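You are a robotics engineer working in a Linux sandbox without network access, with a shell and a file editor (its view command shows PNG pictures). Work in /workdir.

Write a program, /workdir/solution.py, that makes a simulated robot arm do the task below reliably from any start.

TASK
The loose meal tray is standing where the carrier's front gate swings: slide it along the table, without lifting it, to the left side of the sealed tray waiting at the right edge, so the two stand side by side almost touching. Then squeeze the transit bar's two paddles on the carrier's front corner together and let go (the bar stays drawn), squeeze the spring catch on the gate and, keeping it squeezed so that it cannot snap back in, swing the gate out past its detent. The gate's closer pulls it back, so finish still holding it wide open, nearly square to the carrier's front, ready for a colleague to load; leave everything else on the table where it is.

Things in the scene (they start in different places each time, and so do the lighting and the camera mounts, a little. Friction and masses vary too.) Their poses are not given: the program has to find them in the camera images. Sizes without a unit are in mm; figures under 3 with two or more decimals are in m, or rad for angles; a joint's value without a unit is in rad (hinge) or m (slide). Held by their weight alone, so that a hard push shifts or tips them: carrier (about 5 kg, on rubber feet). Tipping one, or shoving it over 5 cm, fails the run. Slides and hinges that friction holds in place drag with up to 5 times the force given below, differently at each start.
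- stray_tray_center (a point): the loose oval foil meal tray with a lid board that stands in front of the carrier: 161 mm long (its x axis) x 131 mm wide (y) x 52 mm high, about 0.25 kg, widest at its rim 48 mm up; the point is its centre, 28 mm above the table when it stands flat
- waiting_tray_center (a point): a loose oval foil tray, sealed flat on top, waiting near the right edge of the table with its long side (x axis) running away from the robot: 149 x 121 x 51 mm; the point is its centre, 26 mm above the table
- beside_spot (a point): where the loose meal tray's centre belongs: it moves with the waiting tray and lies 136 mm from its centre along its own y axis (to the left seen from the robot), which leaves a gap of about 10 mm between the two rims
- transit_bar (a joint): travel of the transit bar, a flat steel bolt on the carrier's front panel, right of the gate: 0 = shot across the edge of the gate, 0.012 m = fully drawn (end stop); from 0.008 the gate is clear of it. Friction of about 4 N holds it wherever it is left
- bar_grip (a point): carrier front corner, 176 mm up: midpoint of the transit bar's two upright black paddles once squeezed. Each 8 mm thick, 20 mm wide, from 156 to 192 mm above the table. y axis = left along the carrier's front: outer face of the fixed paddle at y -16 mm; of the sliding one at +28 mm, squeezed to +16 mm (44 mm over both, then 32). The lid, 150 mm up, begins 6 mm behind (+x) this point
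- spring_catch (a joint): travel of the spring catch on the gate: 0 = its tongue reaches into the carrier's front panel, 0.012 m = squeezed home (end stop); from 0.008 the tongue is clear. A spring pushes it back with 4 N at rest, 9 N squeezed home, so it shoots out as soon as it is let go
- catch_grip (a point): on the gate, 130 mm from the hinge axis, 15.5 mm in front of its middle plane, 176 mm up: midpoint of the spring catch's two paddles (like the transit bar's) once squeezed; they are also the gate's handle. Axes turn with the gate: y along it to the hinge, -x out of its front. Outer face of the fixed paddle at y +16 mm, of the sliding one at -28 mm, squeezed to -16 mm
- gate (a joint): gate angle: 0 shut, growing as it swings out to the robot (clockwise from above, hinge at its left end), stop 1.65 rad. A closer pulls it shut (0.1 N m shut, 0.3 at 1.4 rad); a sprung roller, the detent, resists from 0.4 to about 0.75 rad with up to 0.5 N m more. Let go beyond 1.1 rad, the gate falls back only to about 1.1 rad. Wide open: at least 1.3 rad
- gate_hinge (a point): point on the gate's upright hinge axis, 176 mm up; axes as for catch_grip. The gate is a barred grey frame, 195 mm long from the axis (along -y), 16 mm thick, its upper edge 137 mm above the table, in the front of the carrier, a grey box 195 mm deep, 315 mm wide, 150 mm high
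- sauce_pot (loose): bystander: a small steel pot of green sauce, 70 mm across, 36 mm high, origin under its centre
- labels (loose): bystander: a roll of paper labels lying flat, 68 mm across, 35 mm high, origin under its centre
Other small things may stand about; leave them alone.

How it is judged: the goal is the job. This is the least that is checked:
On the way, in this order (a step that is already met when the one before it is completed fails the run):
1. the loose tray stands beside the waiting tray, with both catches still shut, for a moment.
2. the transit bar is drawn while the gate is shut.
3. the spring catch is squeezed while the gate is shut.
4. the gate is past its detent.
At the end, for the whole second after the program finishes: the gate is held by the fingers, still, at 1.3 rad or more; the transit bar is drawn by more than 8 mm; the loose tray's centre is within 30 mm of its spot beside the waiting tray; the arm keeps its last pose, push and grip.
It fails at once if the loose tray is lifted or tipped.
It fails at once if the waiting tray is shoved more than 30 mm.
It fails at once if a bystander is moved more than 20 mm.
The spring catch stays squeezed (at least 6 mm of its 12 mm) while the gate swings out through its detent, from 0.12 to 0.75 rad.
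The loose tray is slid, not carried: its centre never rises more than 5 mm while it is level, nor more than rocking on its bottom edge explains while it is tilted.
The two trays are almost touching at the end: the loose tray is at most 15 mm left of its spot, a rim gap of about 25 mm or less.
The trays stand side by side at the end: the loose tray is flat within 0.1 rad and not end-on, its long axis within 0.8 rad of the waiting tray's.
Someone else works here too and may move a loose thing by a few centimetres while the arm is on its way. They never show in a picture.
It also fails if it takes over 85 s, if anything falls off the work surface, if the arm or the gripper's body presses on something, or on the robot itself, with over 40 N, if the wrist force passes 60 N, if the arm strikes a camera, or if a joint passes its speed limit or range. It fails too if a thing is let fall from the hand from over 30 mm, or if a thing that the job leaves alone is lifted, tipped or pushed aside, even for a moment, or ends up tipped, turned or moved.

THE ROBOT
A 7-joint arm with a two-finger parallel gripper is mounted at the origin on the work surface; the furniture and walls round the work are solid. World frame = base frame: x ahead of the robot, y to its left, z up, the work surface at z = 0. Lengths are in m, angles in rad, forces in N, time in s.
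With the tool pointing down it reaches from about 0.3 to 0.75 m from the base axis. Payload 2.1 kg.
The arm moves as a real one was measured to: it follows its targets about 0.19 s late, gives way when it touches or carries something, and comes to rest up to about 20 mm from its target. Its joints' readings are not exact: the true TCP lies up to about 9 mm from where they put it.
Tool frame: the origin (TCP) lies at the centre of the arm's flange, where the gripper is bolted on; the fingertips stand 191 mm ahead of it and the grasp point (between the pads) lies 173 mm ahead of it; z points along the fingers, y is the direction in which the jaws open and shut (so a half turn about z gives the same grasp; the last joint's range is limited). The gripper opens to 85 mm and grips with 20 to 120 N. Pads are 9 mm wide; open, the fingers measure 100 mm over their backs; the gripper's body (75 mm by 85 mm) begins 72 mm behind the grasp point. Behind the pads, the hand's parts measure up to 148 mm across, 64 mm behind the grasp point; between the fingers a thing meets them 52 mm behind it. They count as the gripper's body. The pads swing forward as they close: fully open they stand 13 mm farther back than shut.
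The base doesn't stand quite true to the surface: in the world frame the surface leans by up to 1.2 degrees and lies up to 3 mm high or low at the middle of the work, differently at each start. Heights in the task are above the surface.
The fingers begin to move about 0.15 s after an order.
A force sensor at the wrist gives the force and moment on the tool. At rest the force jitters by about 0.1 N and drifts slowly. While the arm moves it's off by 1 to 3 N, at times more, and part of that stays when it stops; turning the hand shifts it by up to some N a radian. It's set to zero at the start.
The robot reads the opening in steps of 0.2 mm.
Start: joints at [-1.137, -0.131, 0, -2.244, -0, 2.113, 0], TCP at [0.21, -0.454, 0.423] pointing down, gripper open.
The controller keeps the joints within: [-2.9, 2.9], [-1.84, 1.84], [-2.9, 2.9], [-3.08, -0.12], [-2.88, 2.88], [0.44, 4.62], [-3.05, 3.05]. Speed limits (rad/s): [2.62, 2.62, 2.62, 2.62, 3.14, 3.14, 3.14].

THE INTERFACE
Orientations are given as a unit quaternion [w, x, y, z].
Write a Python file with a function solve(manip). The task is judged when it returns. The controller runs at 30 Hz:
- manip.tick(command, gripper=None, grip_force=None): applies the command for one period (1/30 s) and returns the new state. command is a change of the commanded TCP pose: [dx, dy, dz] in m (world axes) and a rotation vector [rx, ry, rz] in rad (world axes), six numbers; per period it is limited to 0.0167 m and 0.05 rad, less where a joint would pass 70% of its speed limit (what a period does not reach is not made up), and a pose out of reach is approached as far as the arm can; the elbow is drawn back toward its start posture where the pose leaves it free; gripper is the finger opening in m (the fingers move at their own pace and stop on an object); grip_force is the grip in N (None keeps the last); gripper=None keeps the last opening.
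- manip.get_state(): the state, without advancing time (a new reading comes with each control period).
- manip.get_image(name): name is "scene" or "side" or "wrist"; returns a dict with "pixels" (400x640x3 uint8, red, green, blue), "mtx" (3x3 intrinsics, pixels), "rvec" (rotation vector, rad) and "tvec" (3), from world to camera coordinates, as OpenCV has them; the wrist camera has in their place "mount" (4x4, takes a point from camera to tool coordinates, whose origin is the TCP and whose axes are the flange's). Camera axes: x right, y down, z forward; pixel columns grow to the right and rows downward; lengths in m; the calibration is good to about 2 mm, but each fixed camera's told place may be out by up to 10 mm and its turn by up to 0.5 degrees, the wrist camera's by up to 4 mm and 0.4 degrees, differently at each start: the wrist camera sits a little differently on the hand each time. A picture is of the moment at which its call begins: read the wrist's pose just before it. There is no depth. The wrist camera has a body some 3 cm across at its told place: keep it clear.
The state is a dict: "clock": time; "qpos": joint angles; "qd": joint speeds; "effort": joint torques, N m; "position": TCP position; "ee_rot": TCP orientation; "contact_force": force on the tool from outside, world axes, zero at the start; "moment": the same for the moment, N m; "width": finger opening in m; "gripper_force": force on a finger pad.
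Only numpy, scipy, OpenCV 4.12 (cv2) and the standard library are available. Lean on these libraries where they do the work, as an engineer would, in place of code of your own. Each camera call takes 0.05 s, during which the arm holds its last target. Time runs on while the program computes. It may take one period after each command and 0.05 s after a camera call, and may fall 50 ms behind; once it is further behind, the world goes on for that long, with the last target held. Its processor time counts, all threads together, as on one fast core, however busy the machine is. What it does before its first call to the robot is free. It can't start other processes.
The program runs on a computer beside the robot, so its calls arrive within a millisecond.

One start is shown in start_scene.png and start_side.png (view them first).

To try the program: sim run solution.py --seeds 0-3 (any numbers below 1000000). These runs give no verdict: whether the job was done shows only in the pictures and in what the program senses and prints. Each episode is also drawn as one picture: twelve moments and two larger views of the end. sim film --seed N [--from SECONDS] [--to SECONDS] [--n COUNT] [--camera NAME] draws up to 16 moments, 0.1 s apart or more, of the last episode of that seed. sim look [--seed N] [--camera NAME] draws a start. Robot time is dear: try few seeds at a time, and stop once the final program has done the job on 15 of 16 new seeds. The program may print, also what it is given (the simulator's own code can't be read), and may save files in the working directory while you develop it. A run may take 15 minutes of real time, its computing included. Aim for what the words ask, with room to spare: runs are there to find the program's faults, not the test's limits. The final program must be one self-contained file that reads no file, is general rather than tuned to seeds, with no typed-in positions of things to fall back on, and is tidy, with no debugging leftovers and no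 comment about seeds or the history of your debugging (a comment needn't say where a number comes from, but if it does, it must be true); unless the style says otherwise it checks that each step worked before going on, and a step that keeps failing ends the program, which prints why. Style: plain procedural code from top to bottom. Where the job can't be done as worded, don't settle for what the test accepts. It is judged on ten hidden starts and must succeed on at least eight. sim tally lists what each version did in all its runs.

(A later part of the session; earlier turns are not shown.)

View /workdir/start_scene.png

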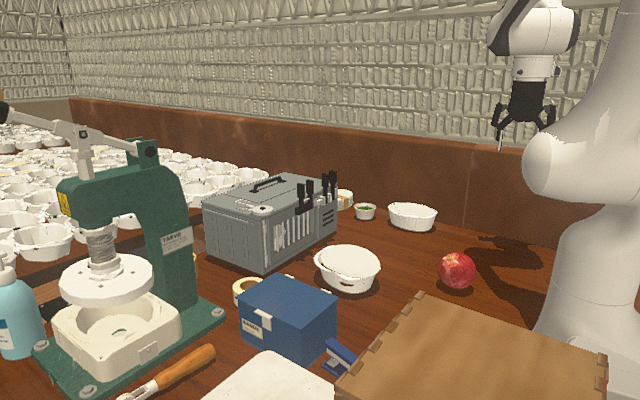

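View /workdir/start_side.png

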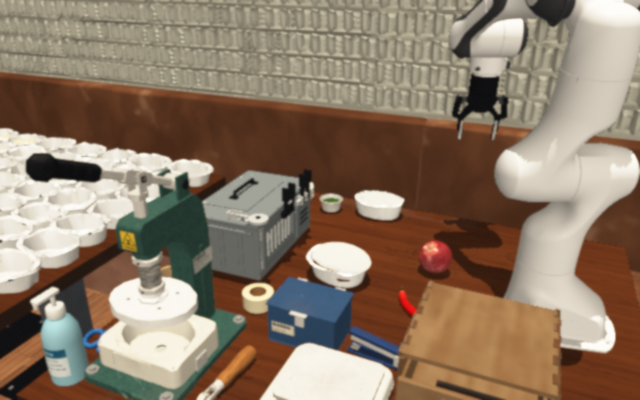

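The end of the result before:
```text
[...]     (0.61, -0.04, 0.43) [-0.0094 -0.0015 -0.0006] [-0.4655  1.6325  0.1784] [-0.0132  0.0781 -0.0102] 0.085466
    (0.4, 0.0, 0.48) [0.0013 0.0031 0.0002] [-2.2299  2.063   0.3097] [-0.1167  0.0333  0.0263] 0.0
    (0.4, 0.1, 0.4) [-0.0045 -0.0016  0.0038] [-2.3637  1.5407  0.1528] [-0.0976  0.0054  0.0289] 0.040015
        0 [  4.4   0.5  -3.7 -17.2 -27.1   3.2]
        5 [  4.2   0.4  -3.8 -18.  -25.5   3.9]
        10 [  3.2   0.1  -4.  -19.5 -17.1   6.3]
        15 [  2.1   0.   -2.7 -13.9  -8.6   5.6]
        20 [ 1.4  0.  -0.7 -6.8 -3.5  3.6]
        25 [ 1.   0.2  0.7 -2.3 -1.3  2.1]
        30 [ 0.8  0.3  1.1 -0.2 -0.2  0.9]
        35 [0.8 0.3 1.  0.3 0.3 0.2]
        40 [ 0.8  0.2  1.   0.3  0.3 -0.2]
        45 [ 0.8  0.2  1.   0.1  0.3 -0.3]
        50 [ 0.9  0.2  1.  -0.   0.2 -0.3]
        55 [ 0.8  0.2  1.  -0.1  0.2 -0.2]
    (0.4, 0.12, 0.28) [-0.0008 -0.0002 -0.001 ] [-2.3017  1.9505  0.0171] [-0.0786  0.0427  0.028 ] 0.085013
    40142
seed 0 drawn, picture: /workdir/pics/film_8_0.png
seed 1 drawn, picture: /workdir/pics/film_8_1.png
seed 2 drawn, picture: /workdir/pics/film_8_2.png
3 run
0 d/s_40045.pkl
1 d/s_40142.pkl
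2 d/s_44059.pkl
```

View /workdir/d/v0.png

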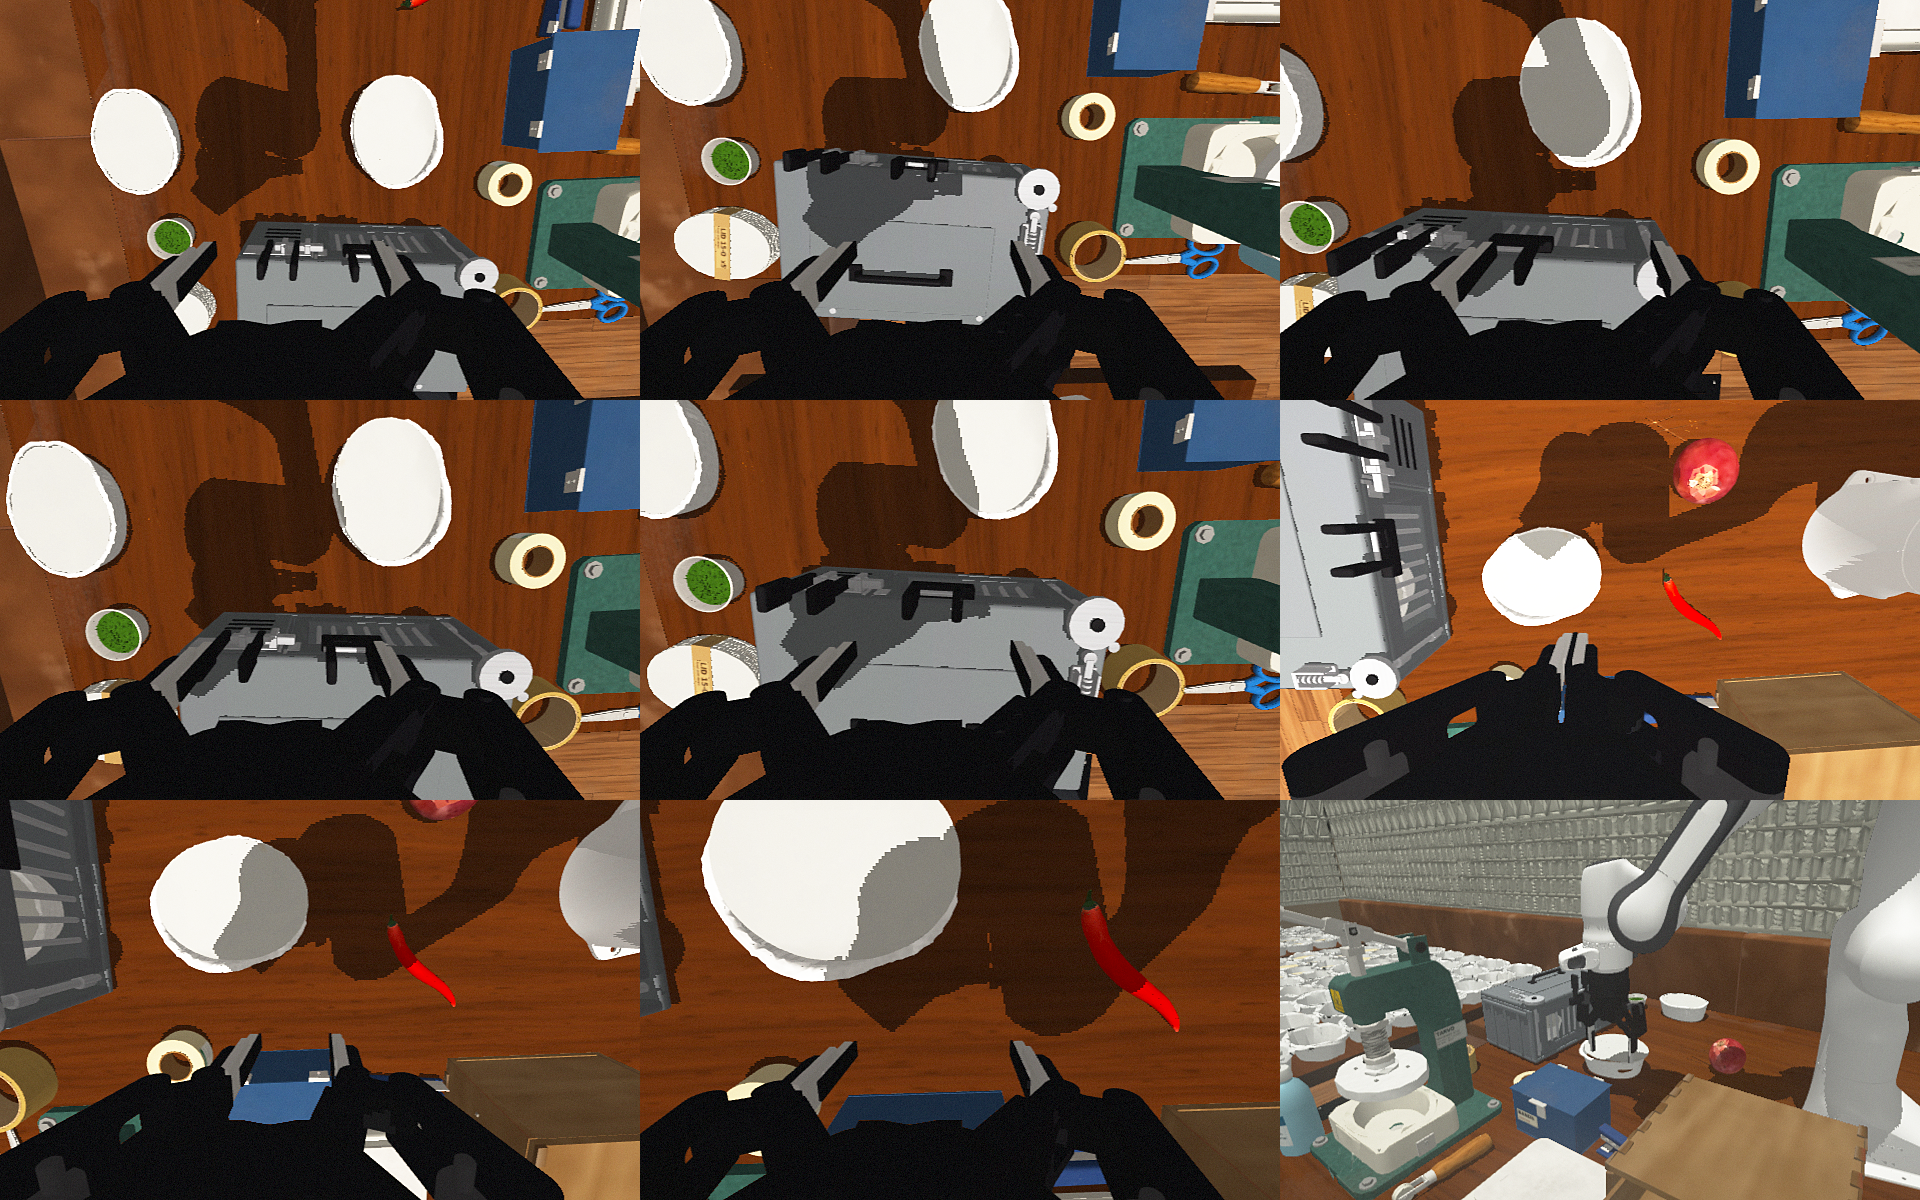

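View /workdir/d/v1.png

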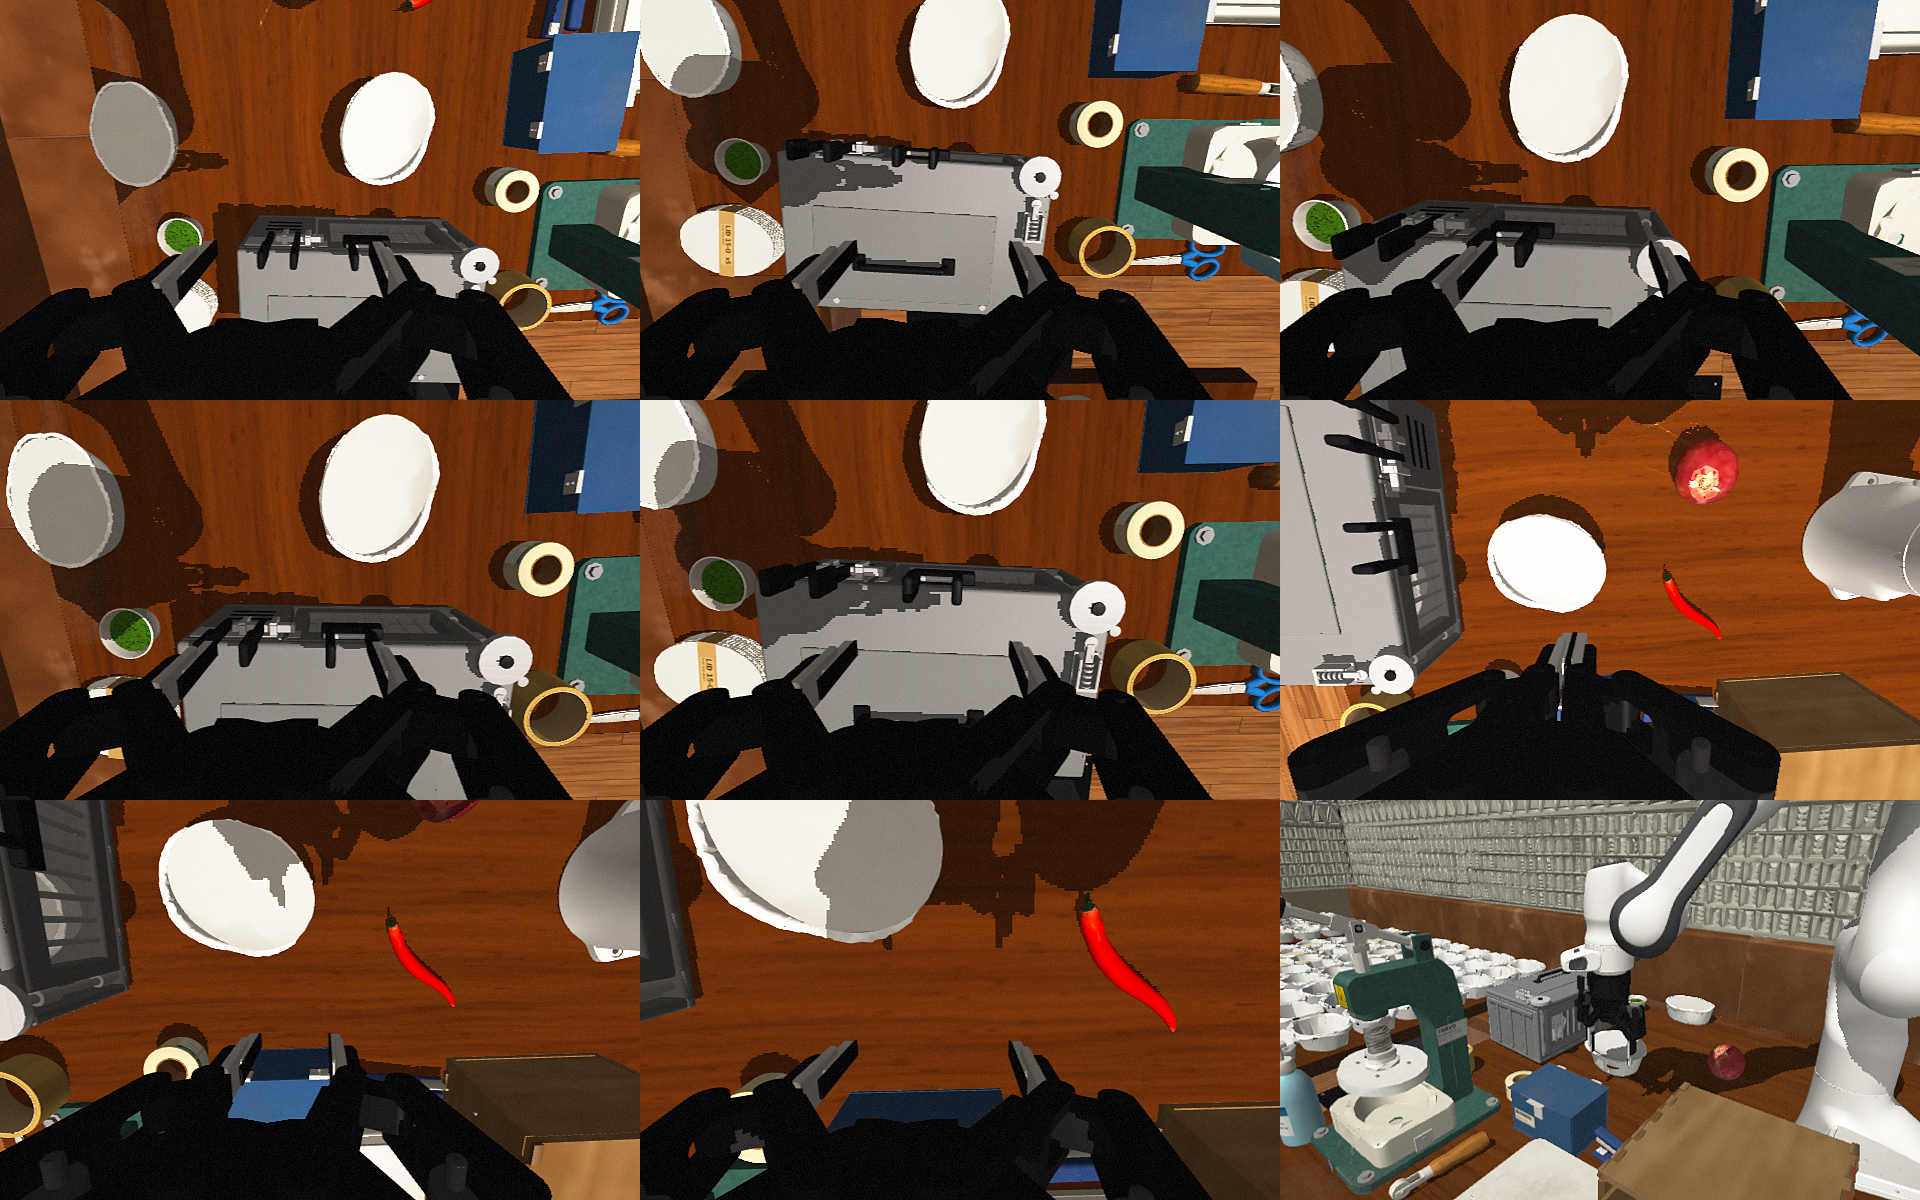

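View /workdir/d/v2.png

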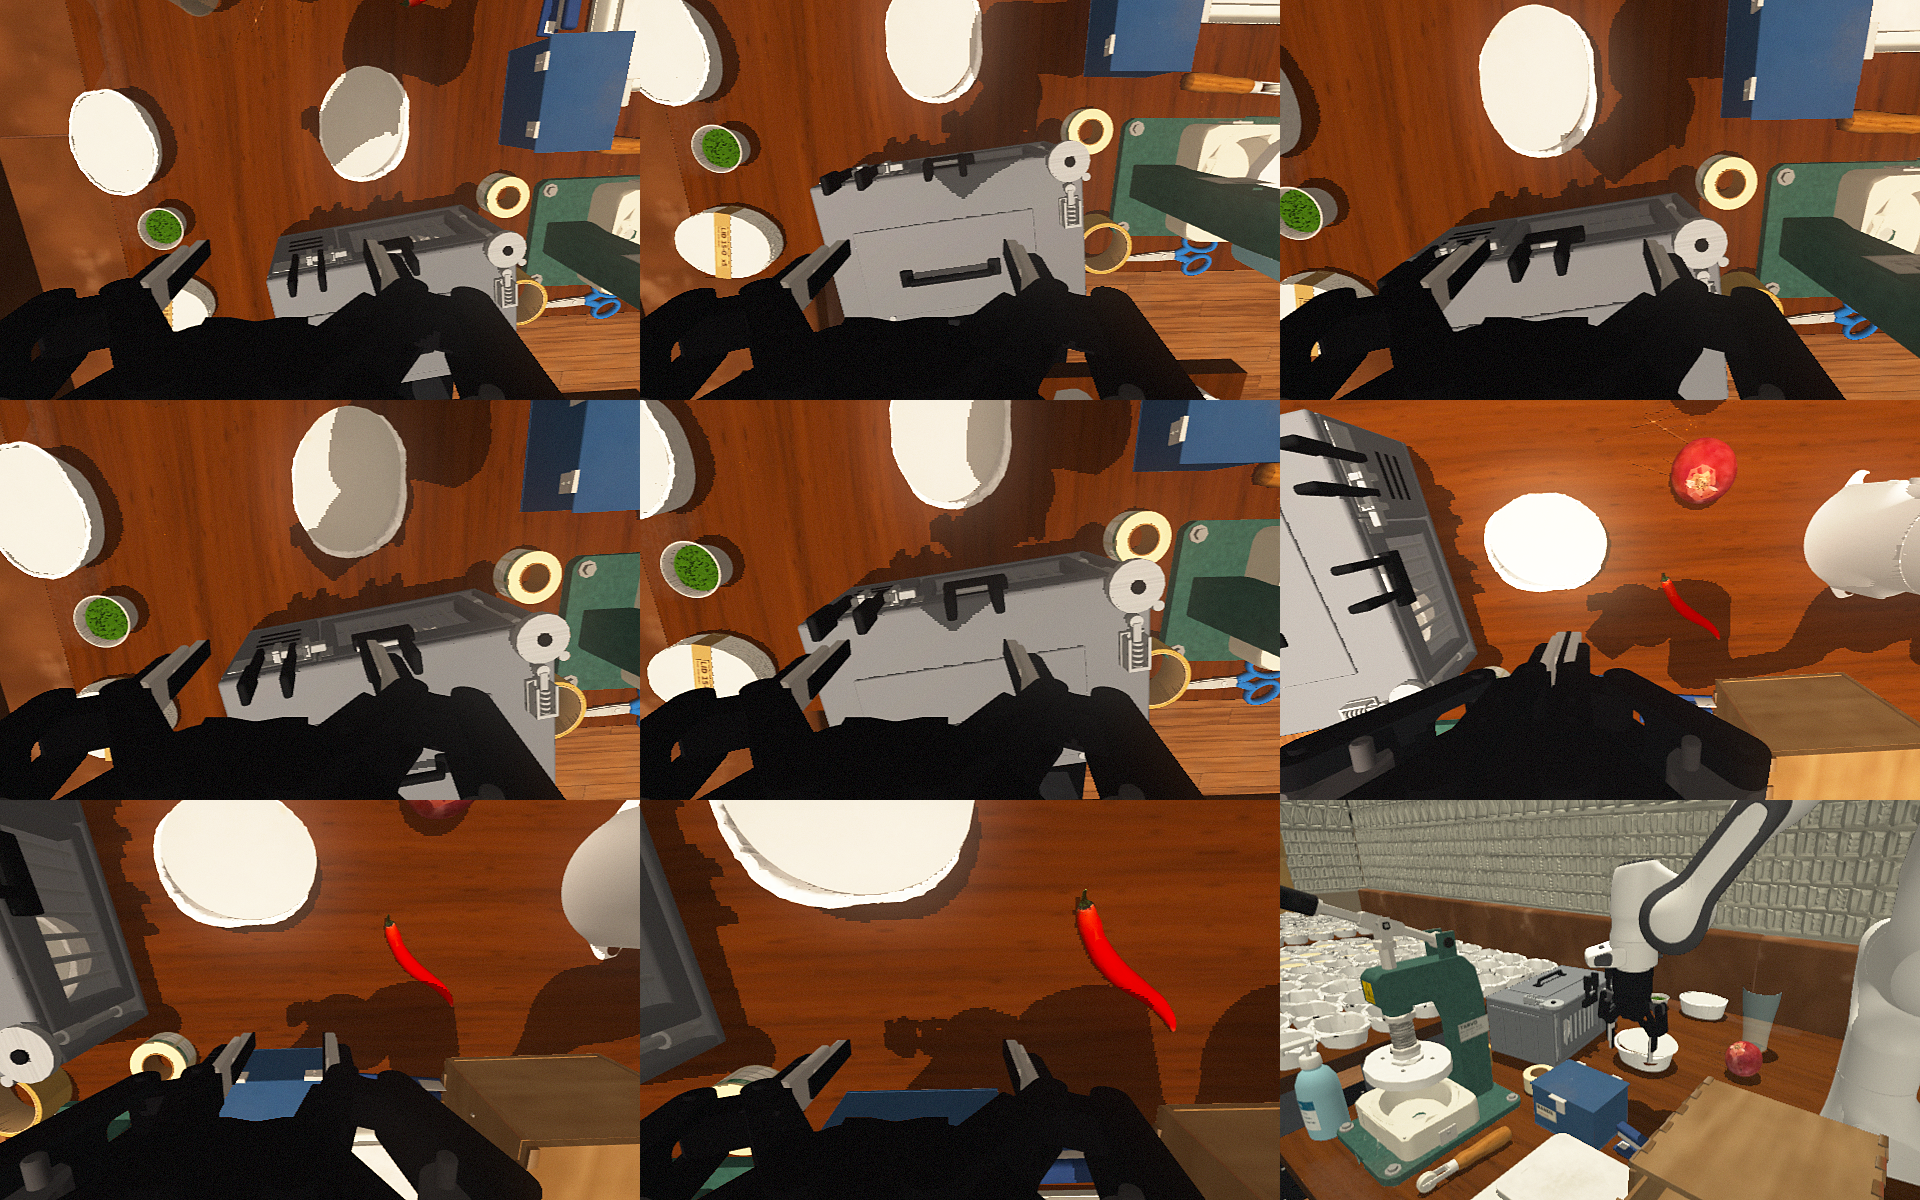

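```bash
cd /workdir; cat > a1.py <<'E'
import pickle,glob,cv2,numpy as np
np.set_printoptions(precision=4,suppress=True,linewidth=200)
rows=[];r2=[]
for f in sorted(glob.glob('d/s_*.pkl')):
    o=pickle.load(open(f,'rb'))
    i=o[2][2];M=i['mount'];print(M[:3].ravel())
    for y in(-.0427,.0427):
        c=np.linalg.solve(M,[-.0045,y,.178,1])[:3];print((i['mtx']@c/c[2])[:2])
    a=o[6][2]['pixels'][140:290,100:540,::-1]; g=(255*(a/255.)**.5).astype('u1')
    mx=cv2.GaussianBlur(a,(0,0),.7).max(2)
    rows.append(cv2.resize(np.hstack([g,cv2.applyColorMap(np.clip(mx*4.,0,255).astype('u1'),cv2.COLORMAP_JET)]),None,fx=2.2,fy=2.2,interpolation=cv2.INTER_CUBIC))
    r=[]
    for k in (2,7,9):
        p=cv2.GaussianBlur(o[k][2]['pixels'],(0,0),.7).astype(float); r.append(cv2.applyColorMap(np.clip(p[...,2]/(p[...,0]+1)*255,0,255).astype('u1'),cv2.COLORMAP_JET))
    r2.append(np.hstack(r))
cv2.imwrite('d/a.png',np.vstack(rows));cv2.imwrite('d/b.png',np.vstack(r2))
cv2.imwrite('d/c.png',cv2.resize((255*(o[9][2]['pixels'][220:330,130:430,::-1]/255.)**.6).astype('u1'),None,fx=6,fy=6,interpolation=0))
a=cv2.imread('pics/look_5.png');print(a[155:170,520],a[255:270,520])
E
python3 a1.py
```

View /workdir/d/a.png

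View /workdir/d/b.png

View /workdir/d/c.png

```text
[-0.0005  0.9729  0.2314 -0.0659 -1.     -0.0007  0.0007 -0.0183  0.0008 -0.2314  0.9729  0.0207]
[366.193  237.6455]
[212.1194 237.5211]
[-0.0005  0.9729  0.2314 -0.066  -1.     -0.0007  0.0007 -0.0182  0.0008 -0.2314  0.9729  0.0207]
[366.2129 237.658 ]
[212.1319 237.5336]
[-0.0005  0.9729  0.2314 -0.0659 -1.     -0.0007  0.0007 -0.0183  0.0008 -0.2314  0.9729  0.0207]
[366.1988 237.6484]
[212.1223 237.524 ]
[[122 182 245]
 [121 180 246]
 [126 187 248]
 [126 184 249]
 [129 157 200]
 [128 162 202]
 [133 167 209]
 [133 168 213]
 [132 171 213]
 [132 168 212]
 [136 179 225]
 [255 255 255]
 [255 255 255]
 [255 255 255]
 [255 255 255]] [[254 255 255]
 [255 255 255]
 [255 255 255]
 [255 255 255]
 [255 255 255]
 [137 195 246]
 [152 200 246]
 [150 202 245]
 [149 199 246]
 [142 197 243]
 [147 199 245]
 [140 195 244]
 [142 194 244]
 [140 193 243]
 [138 191 243]]
```

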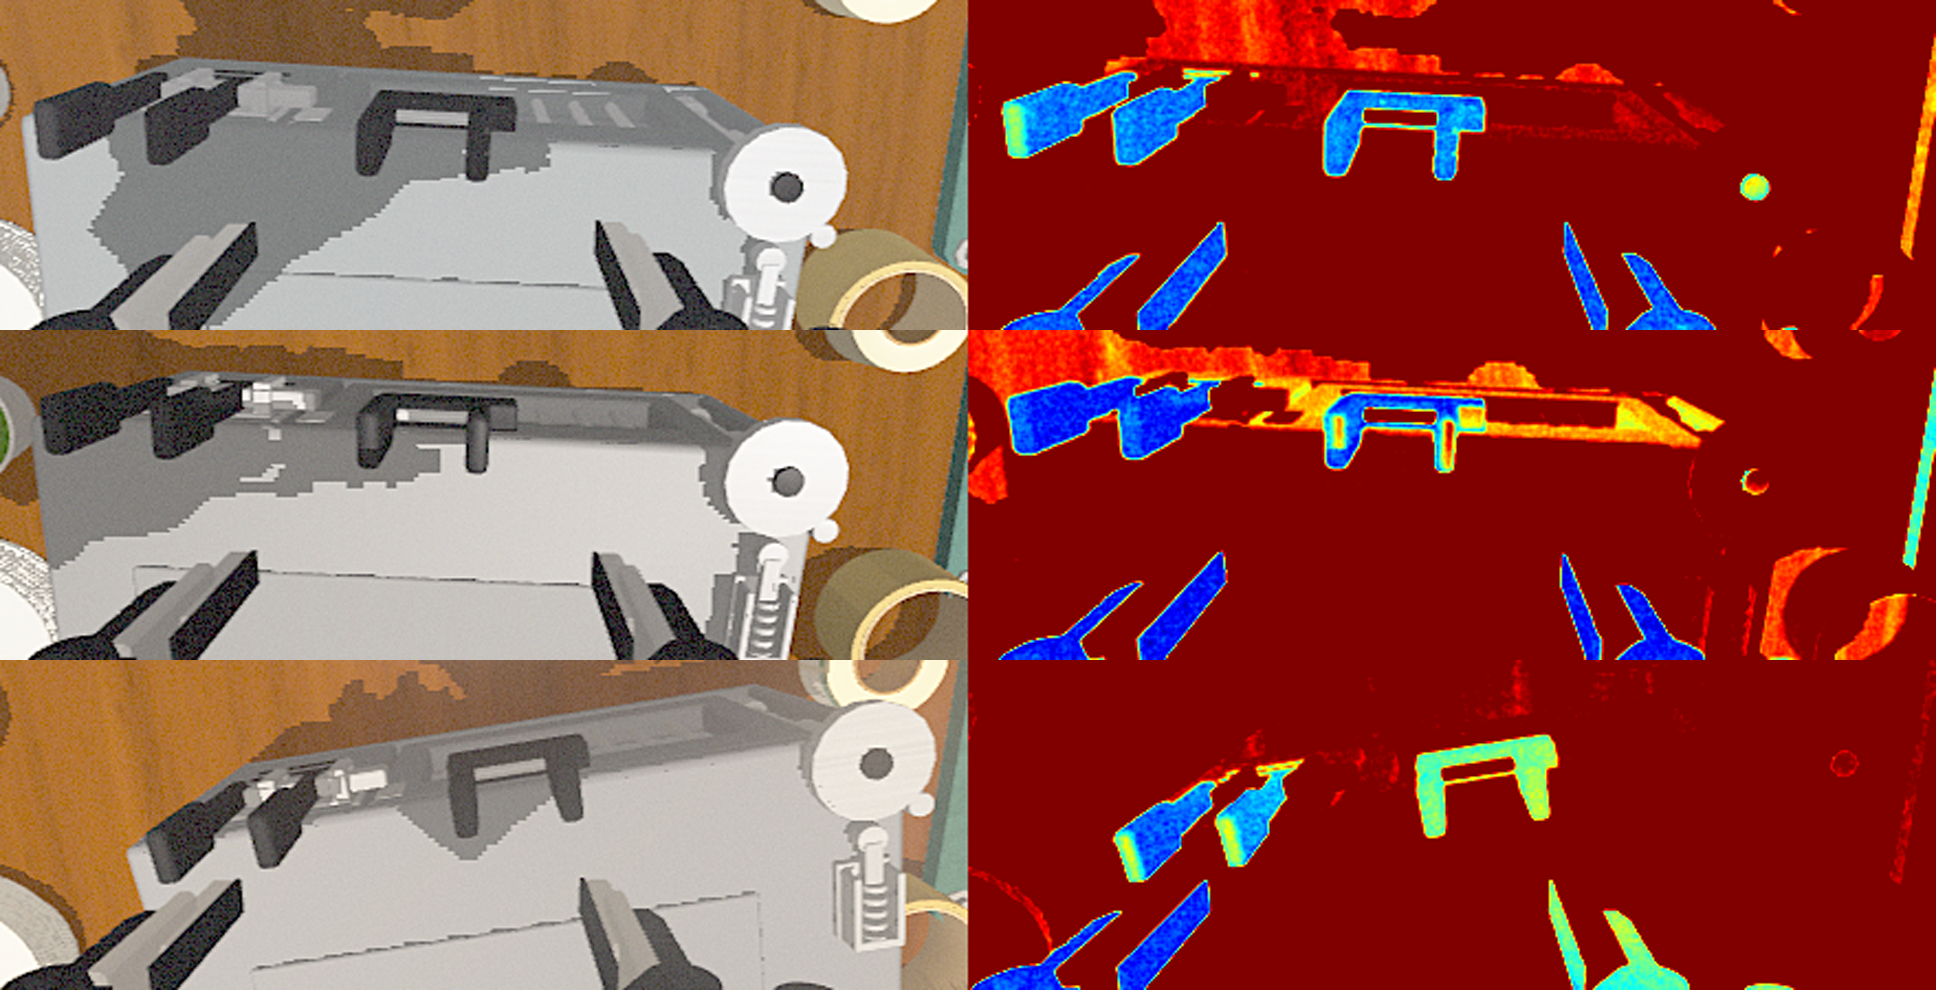

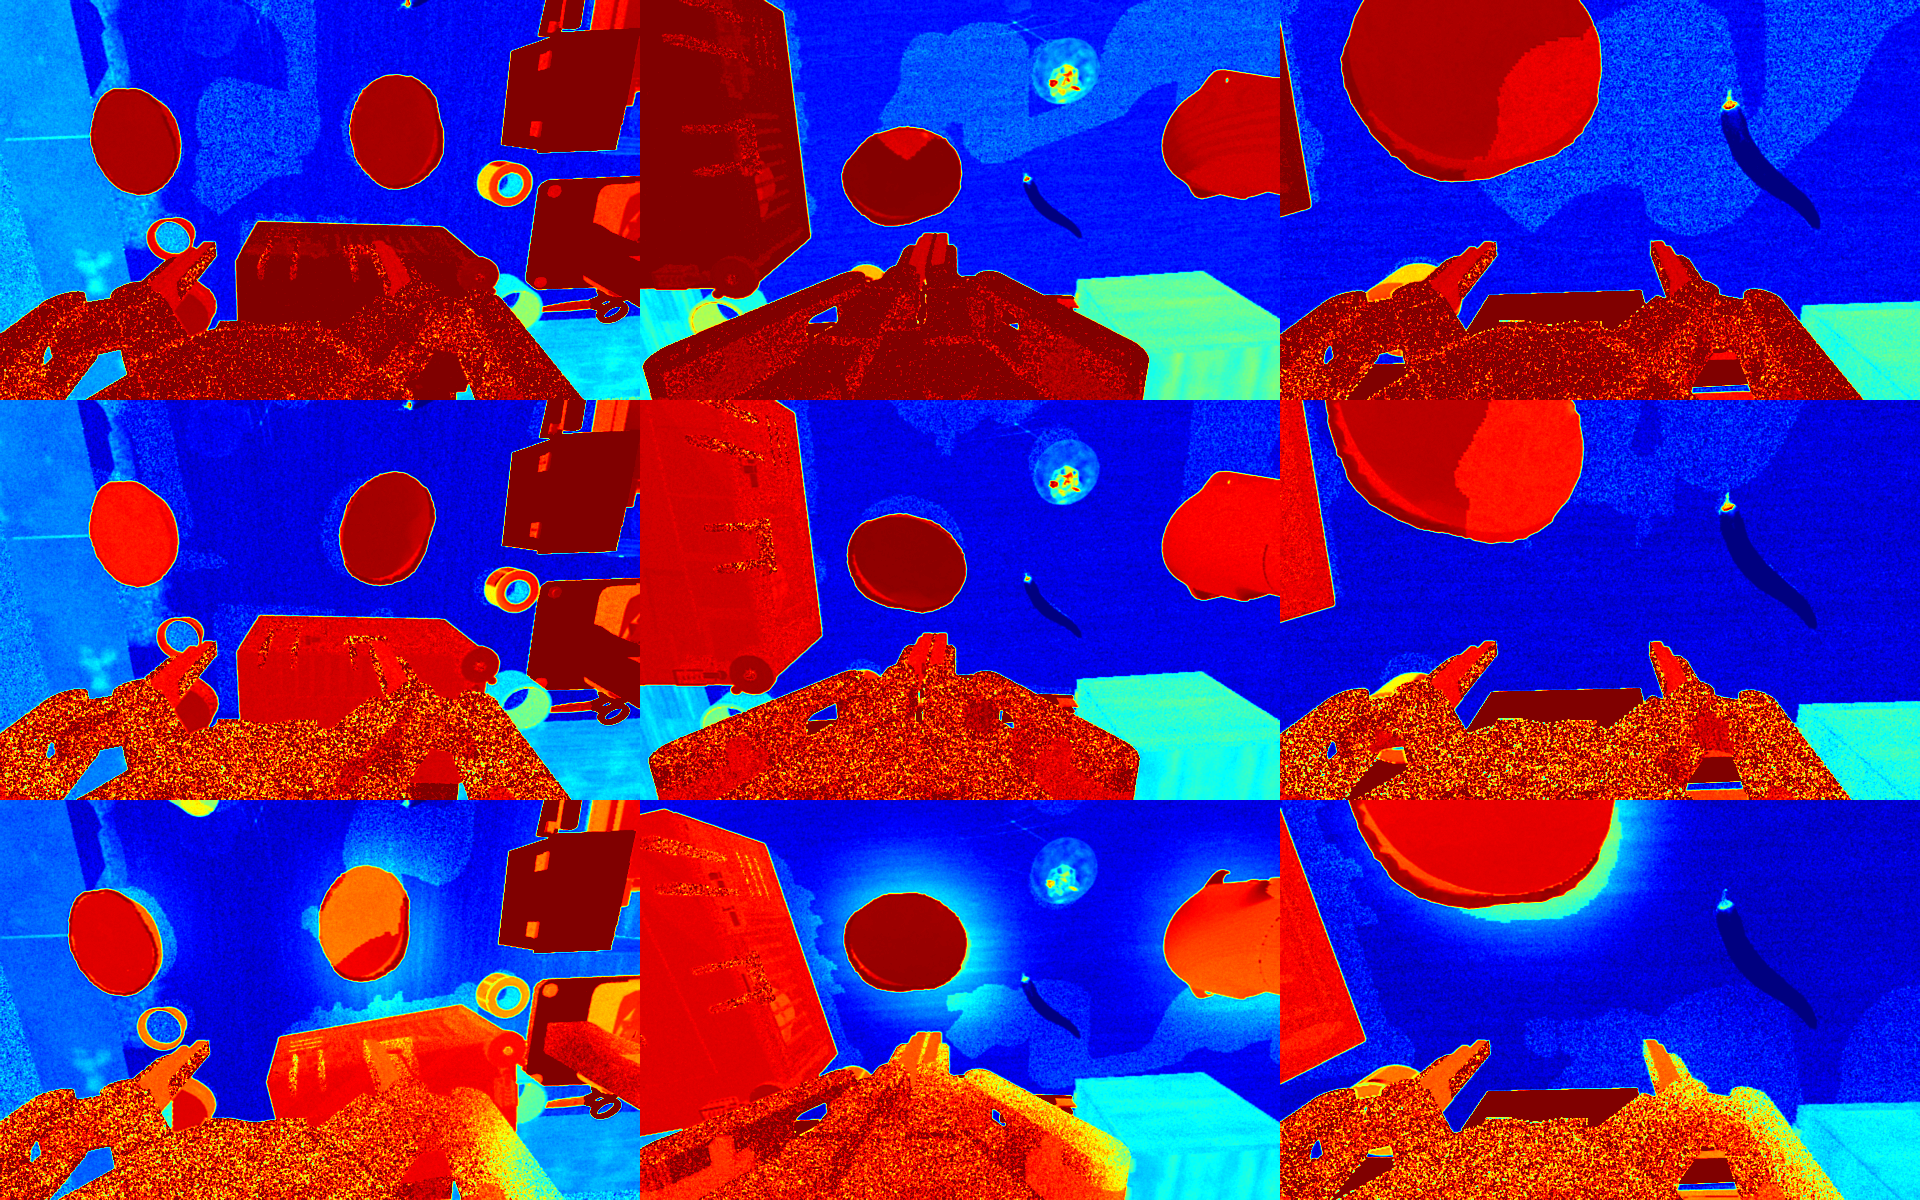

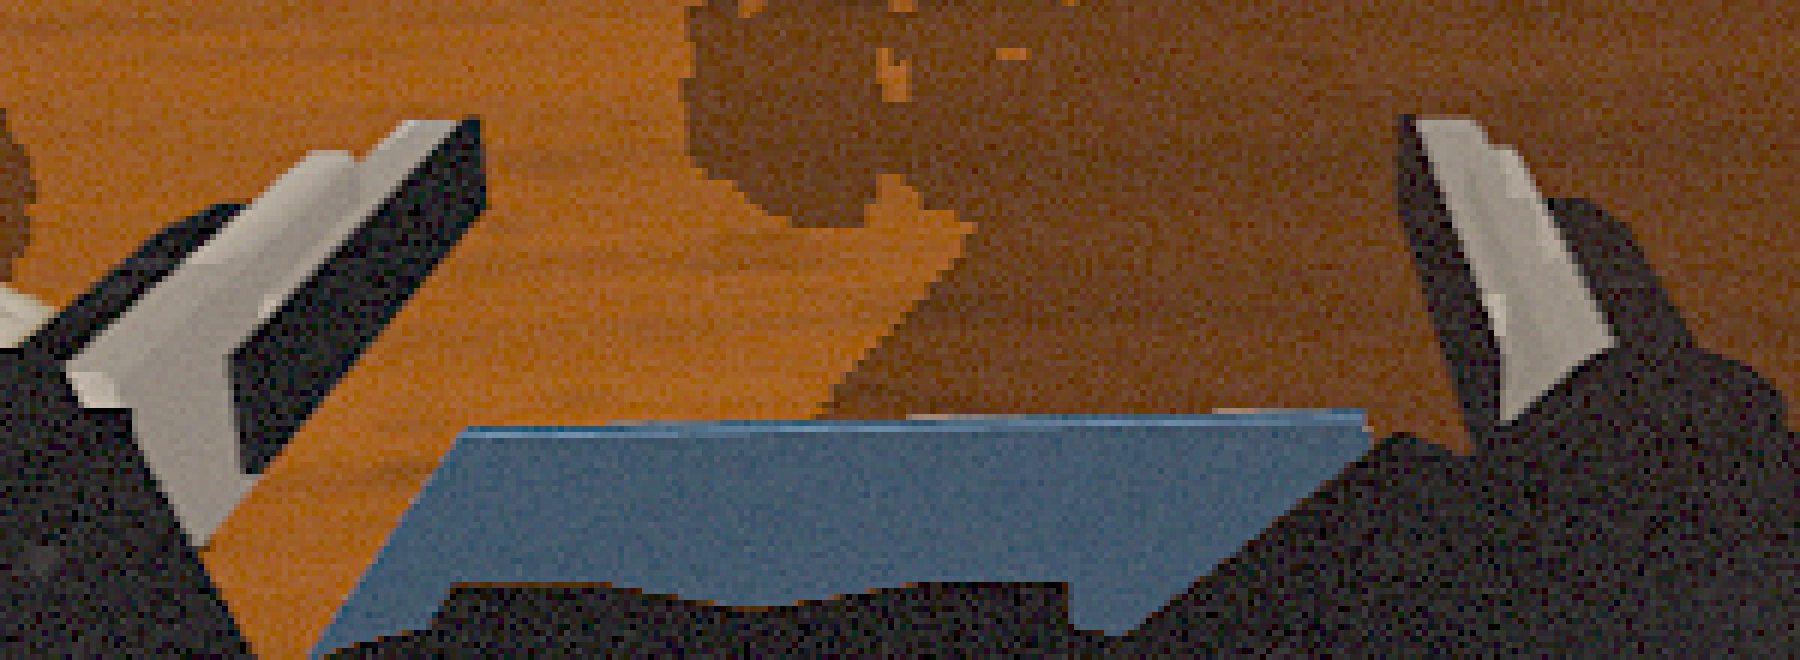

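```bash
cd /workdir; cat > a2.py <<'E'
import pickle,glob,cv2,numpy as np
from scipy.spatial.transform import Rotation as Rot
np.set_printoptions(precision=4,suppress=True,linewidth=200)
def P(e):
    n,s,i=e;T=np.eye(4);T[:3,:3]=Rot.from_quat(s['ee_rot'],scalar_first=True).as_matrix();T[:3,3]=s['position']
    return i['mtx']@np.linalg.inv(T@i['mount'])[:3]
def tri(o,obs):
    A=[]
    for k,(u,v) in obs.items(): p=P(o[k]);A+=[u*p[2]-p[0],v*p[2]-p[1]]
    A=np.array(A);return np.linalg.lstsq(A[:,:3],-A[:,3])[0]
o=pickle.load(open('d/s_40045.pkl','rb'))
print('hub',tri(o,{2:(479,277),3:(399,190),5:(507,277),6:(457,225)}))
print('blue',tri(o,{2:(531,152),3:(474,77),4:(467,118),5:(562,112)}))
rows=[]
for f in sorted(glob.glob('d/s_*.pkl')):
    o=pickle.load(open(f,'rb'));r=[]
    for k,z in((2,.048),(3,.19),(6,.19)):
        H=P(o[k])@np.array([[0,.001,.25],[.001,0,-.38],[0,0,z],[0,0,1]])
        a=cv2.warpPerspective(o[k][2]['pixels'],H,(640,400),flags=cv2.WARP_INVERSE_MAP|1)
        if k==2:
            m=((a[...,2]>.7*a[...,0])&(a[...,2]>60)).astype('u1')
            for c in cv2.findContours(m,0,1)[0]:
                if 9000<cv2.contourArea(c)<22000:
                    e=cv2.fitEllipse(c);print(np.array(e[0])[::-1]+[250,-380],np.array(e[1]),e[2]);cv2.ellipse(a,e,(0,255,0))
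        r.append(a[...,::-1])
    rows.append(np.hstack(r))
cv2.imwrite('d/a.png',np.vstack(rows))
E
python3 a2.py; for s in 10 11 12 13 14 15 16 17 18 19 20 21; do sim look --seed $s; done | awk '{print $2}' > d/l.txt; python3 -c "
import cv2,numpy as np
I=[cv2.resize(cv2.imread(f.strip())[150:330,190:510],None,fx=2,fy=2) for f in open('d/l.txt')]
cv2.imwrite('d/b.png',np.vstack([np.hstack(I[i:i+3]) for i in range(0,12,3)]))"
```

View /workdir/d/a.png

View /workdir/d/b.png

```text
hub [0.6252 0.0901 0.1671]
blue [0.4882 0.2092 0.0499]
[623.514 -60.499] [ 64.4687 361.4263] 91.79767608642578
[ 460.393 -346.366] [ 83.0782 163.3094] 2.0582125186920166
[458.4346  12.4713] [132.4956 163.435 ] 165.56640625
[410.5805 215.8355] [102.332  189.2138] 6.09832239151001
[454.059   -3.0854] [131.2422 161.8647] 17.02094078063965
[446.6486 -34.4575] [130.5947 162.0595] 0.24262304604053497
[400.8996 229.8269] [ 62.4932 226.1507] 177.92715454101562
```

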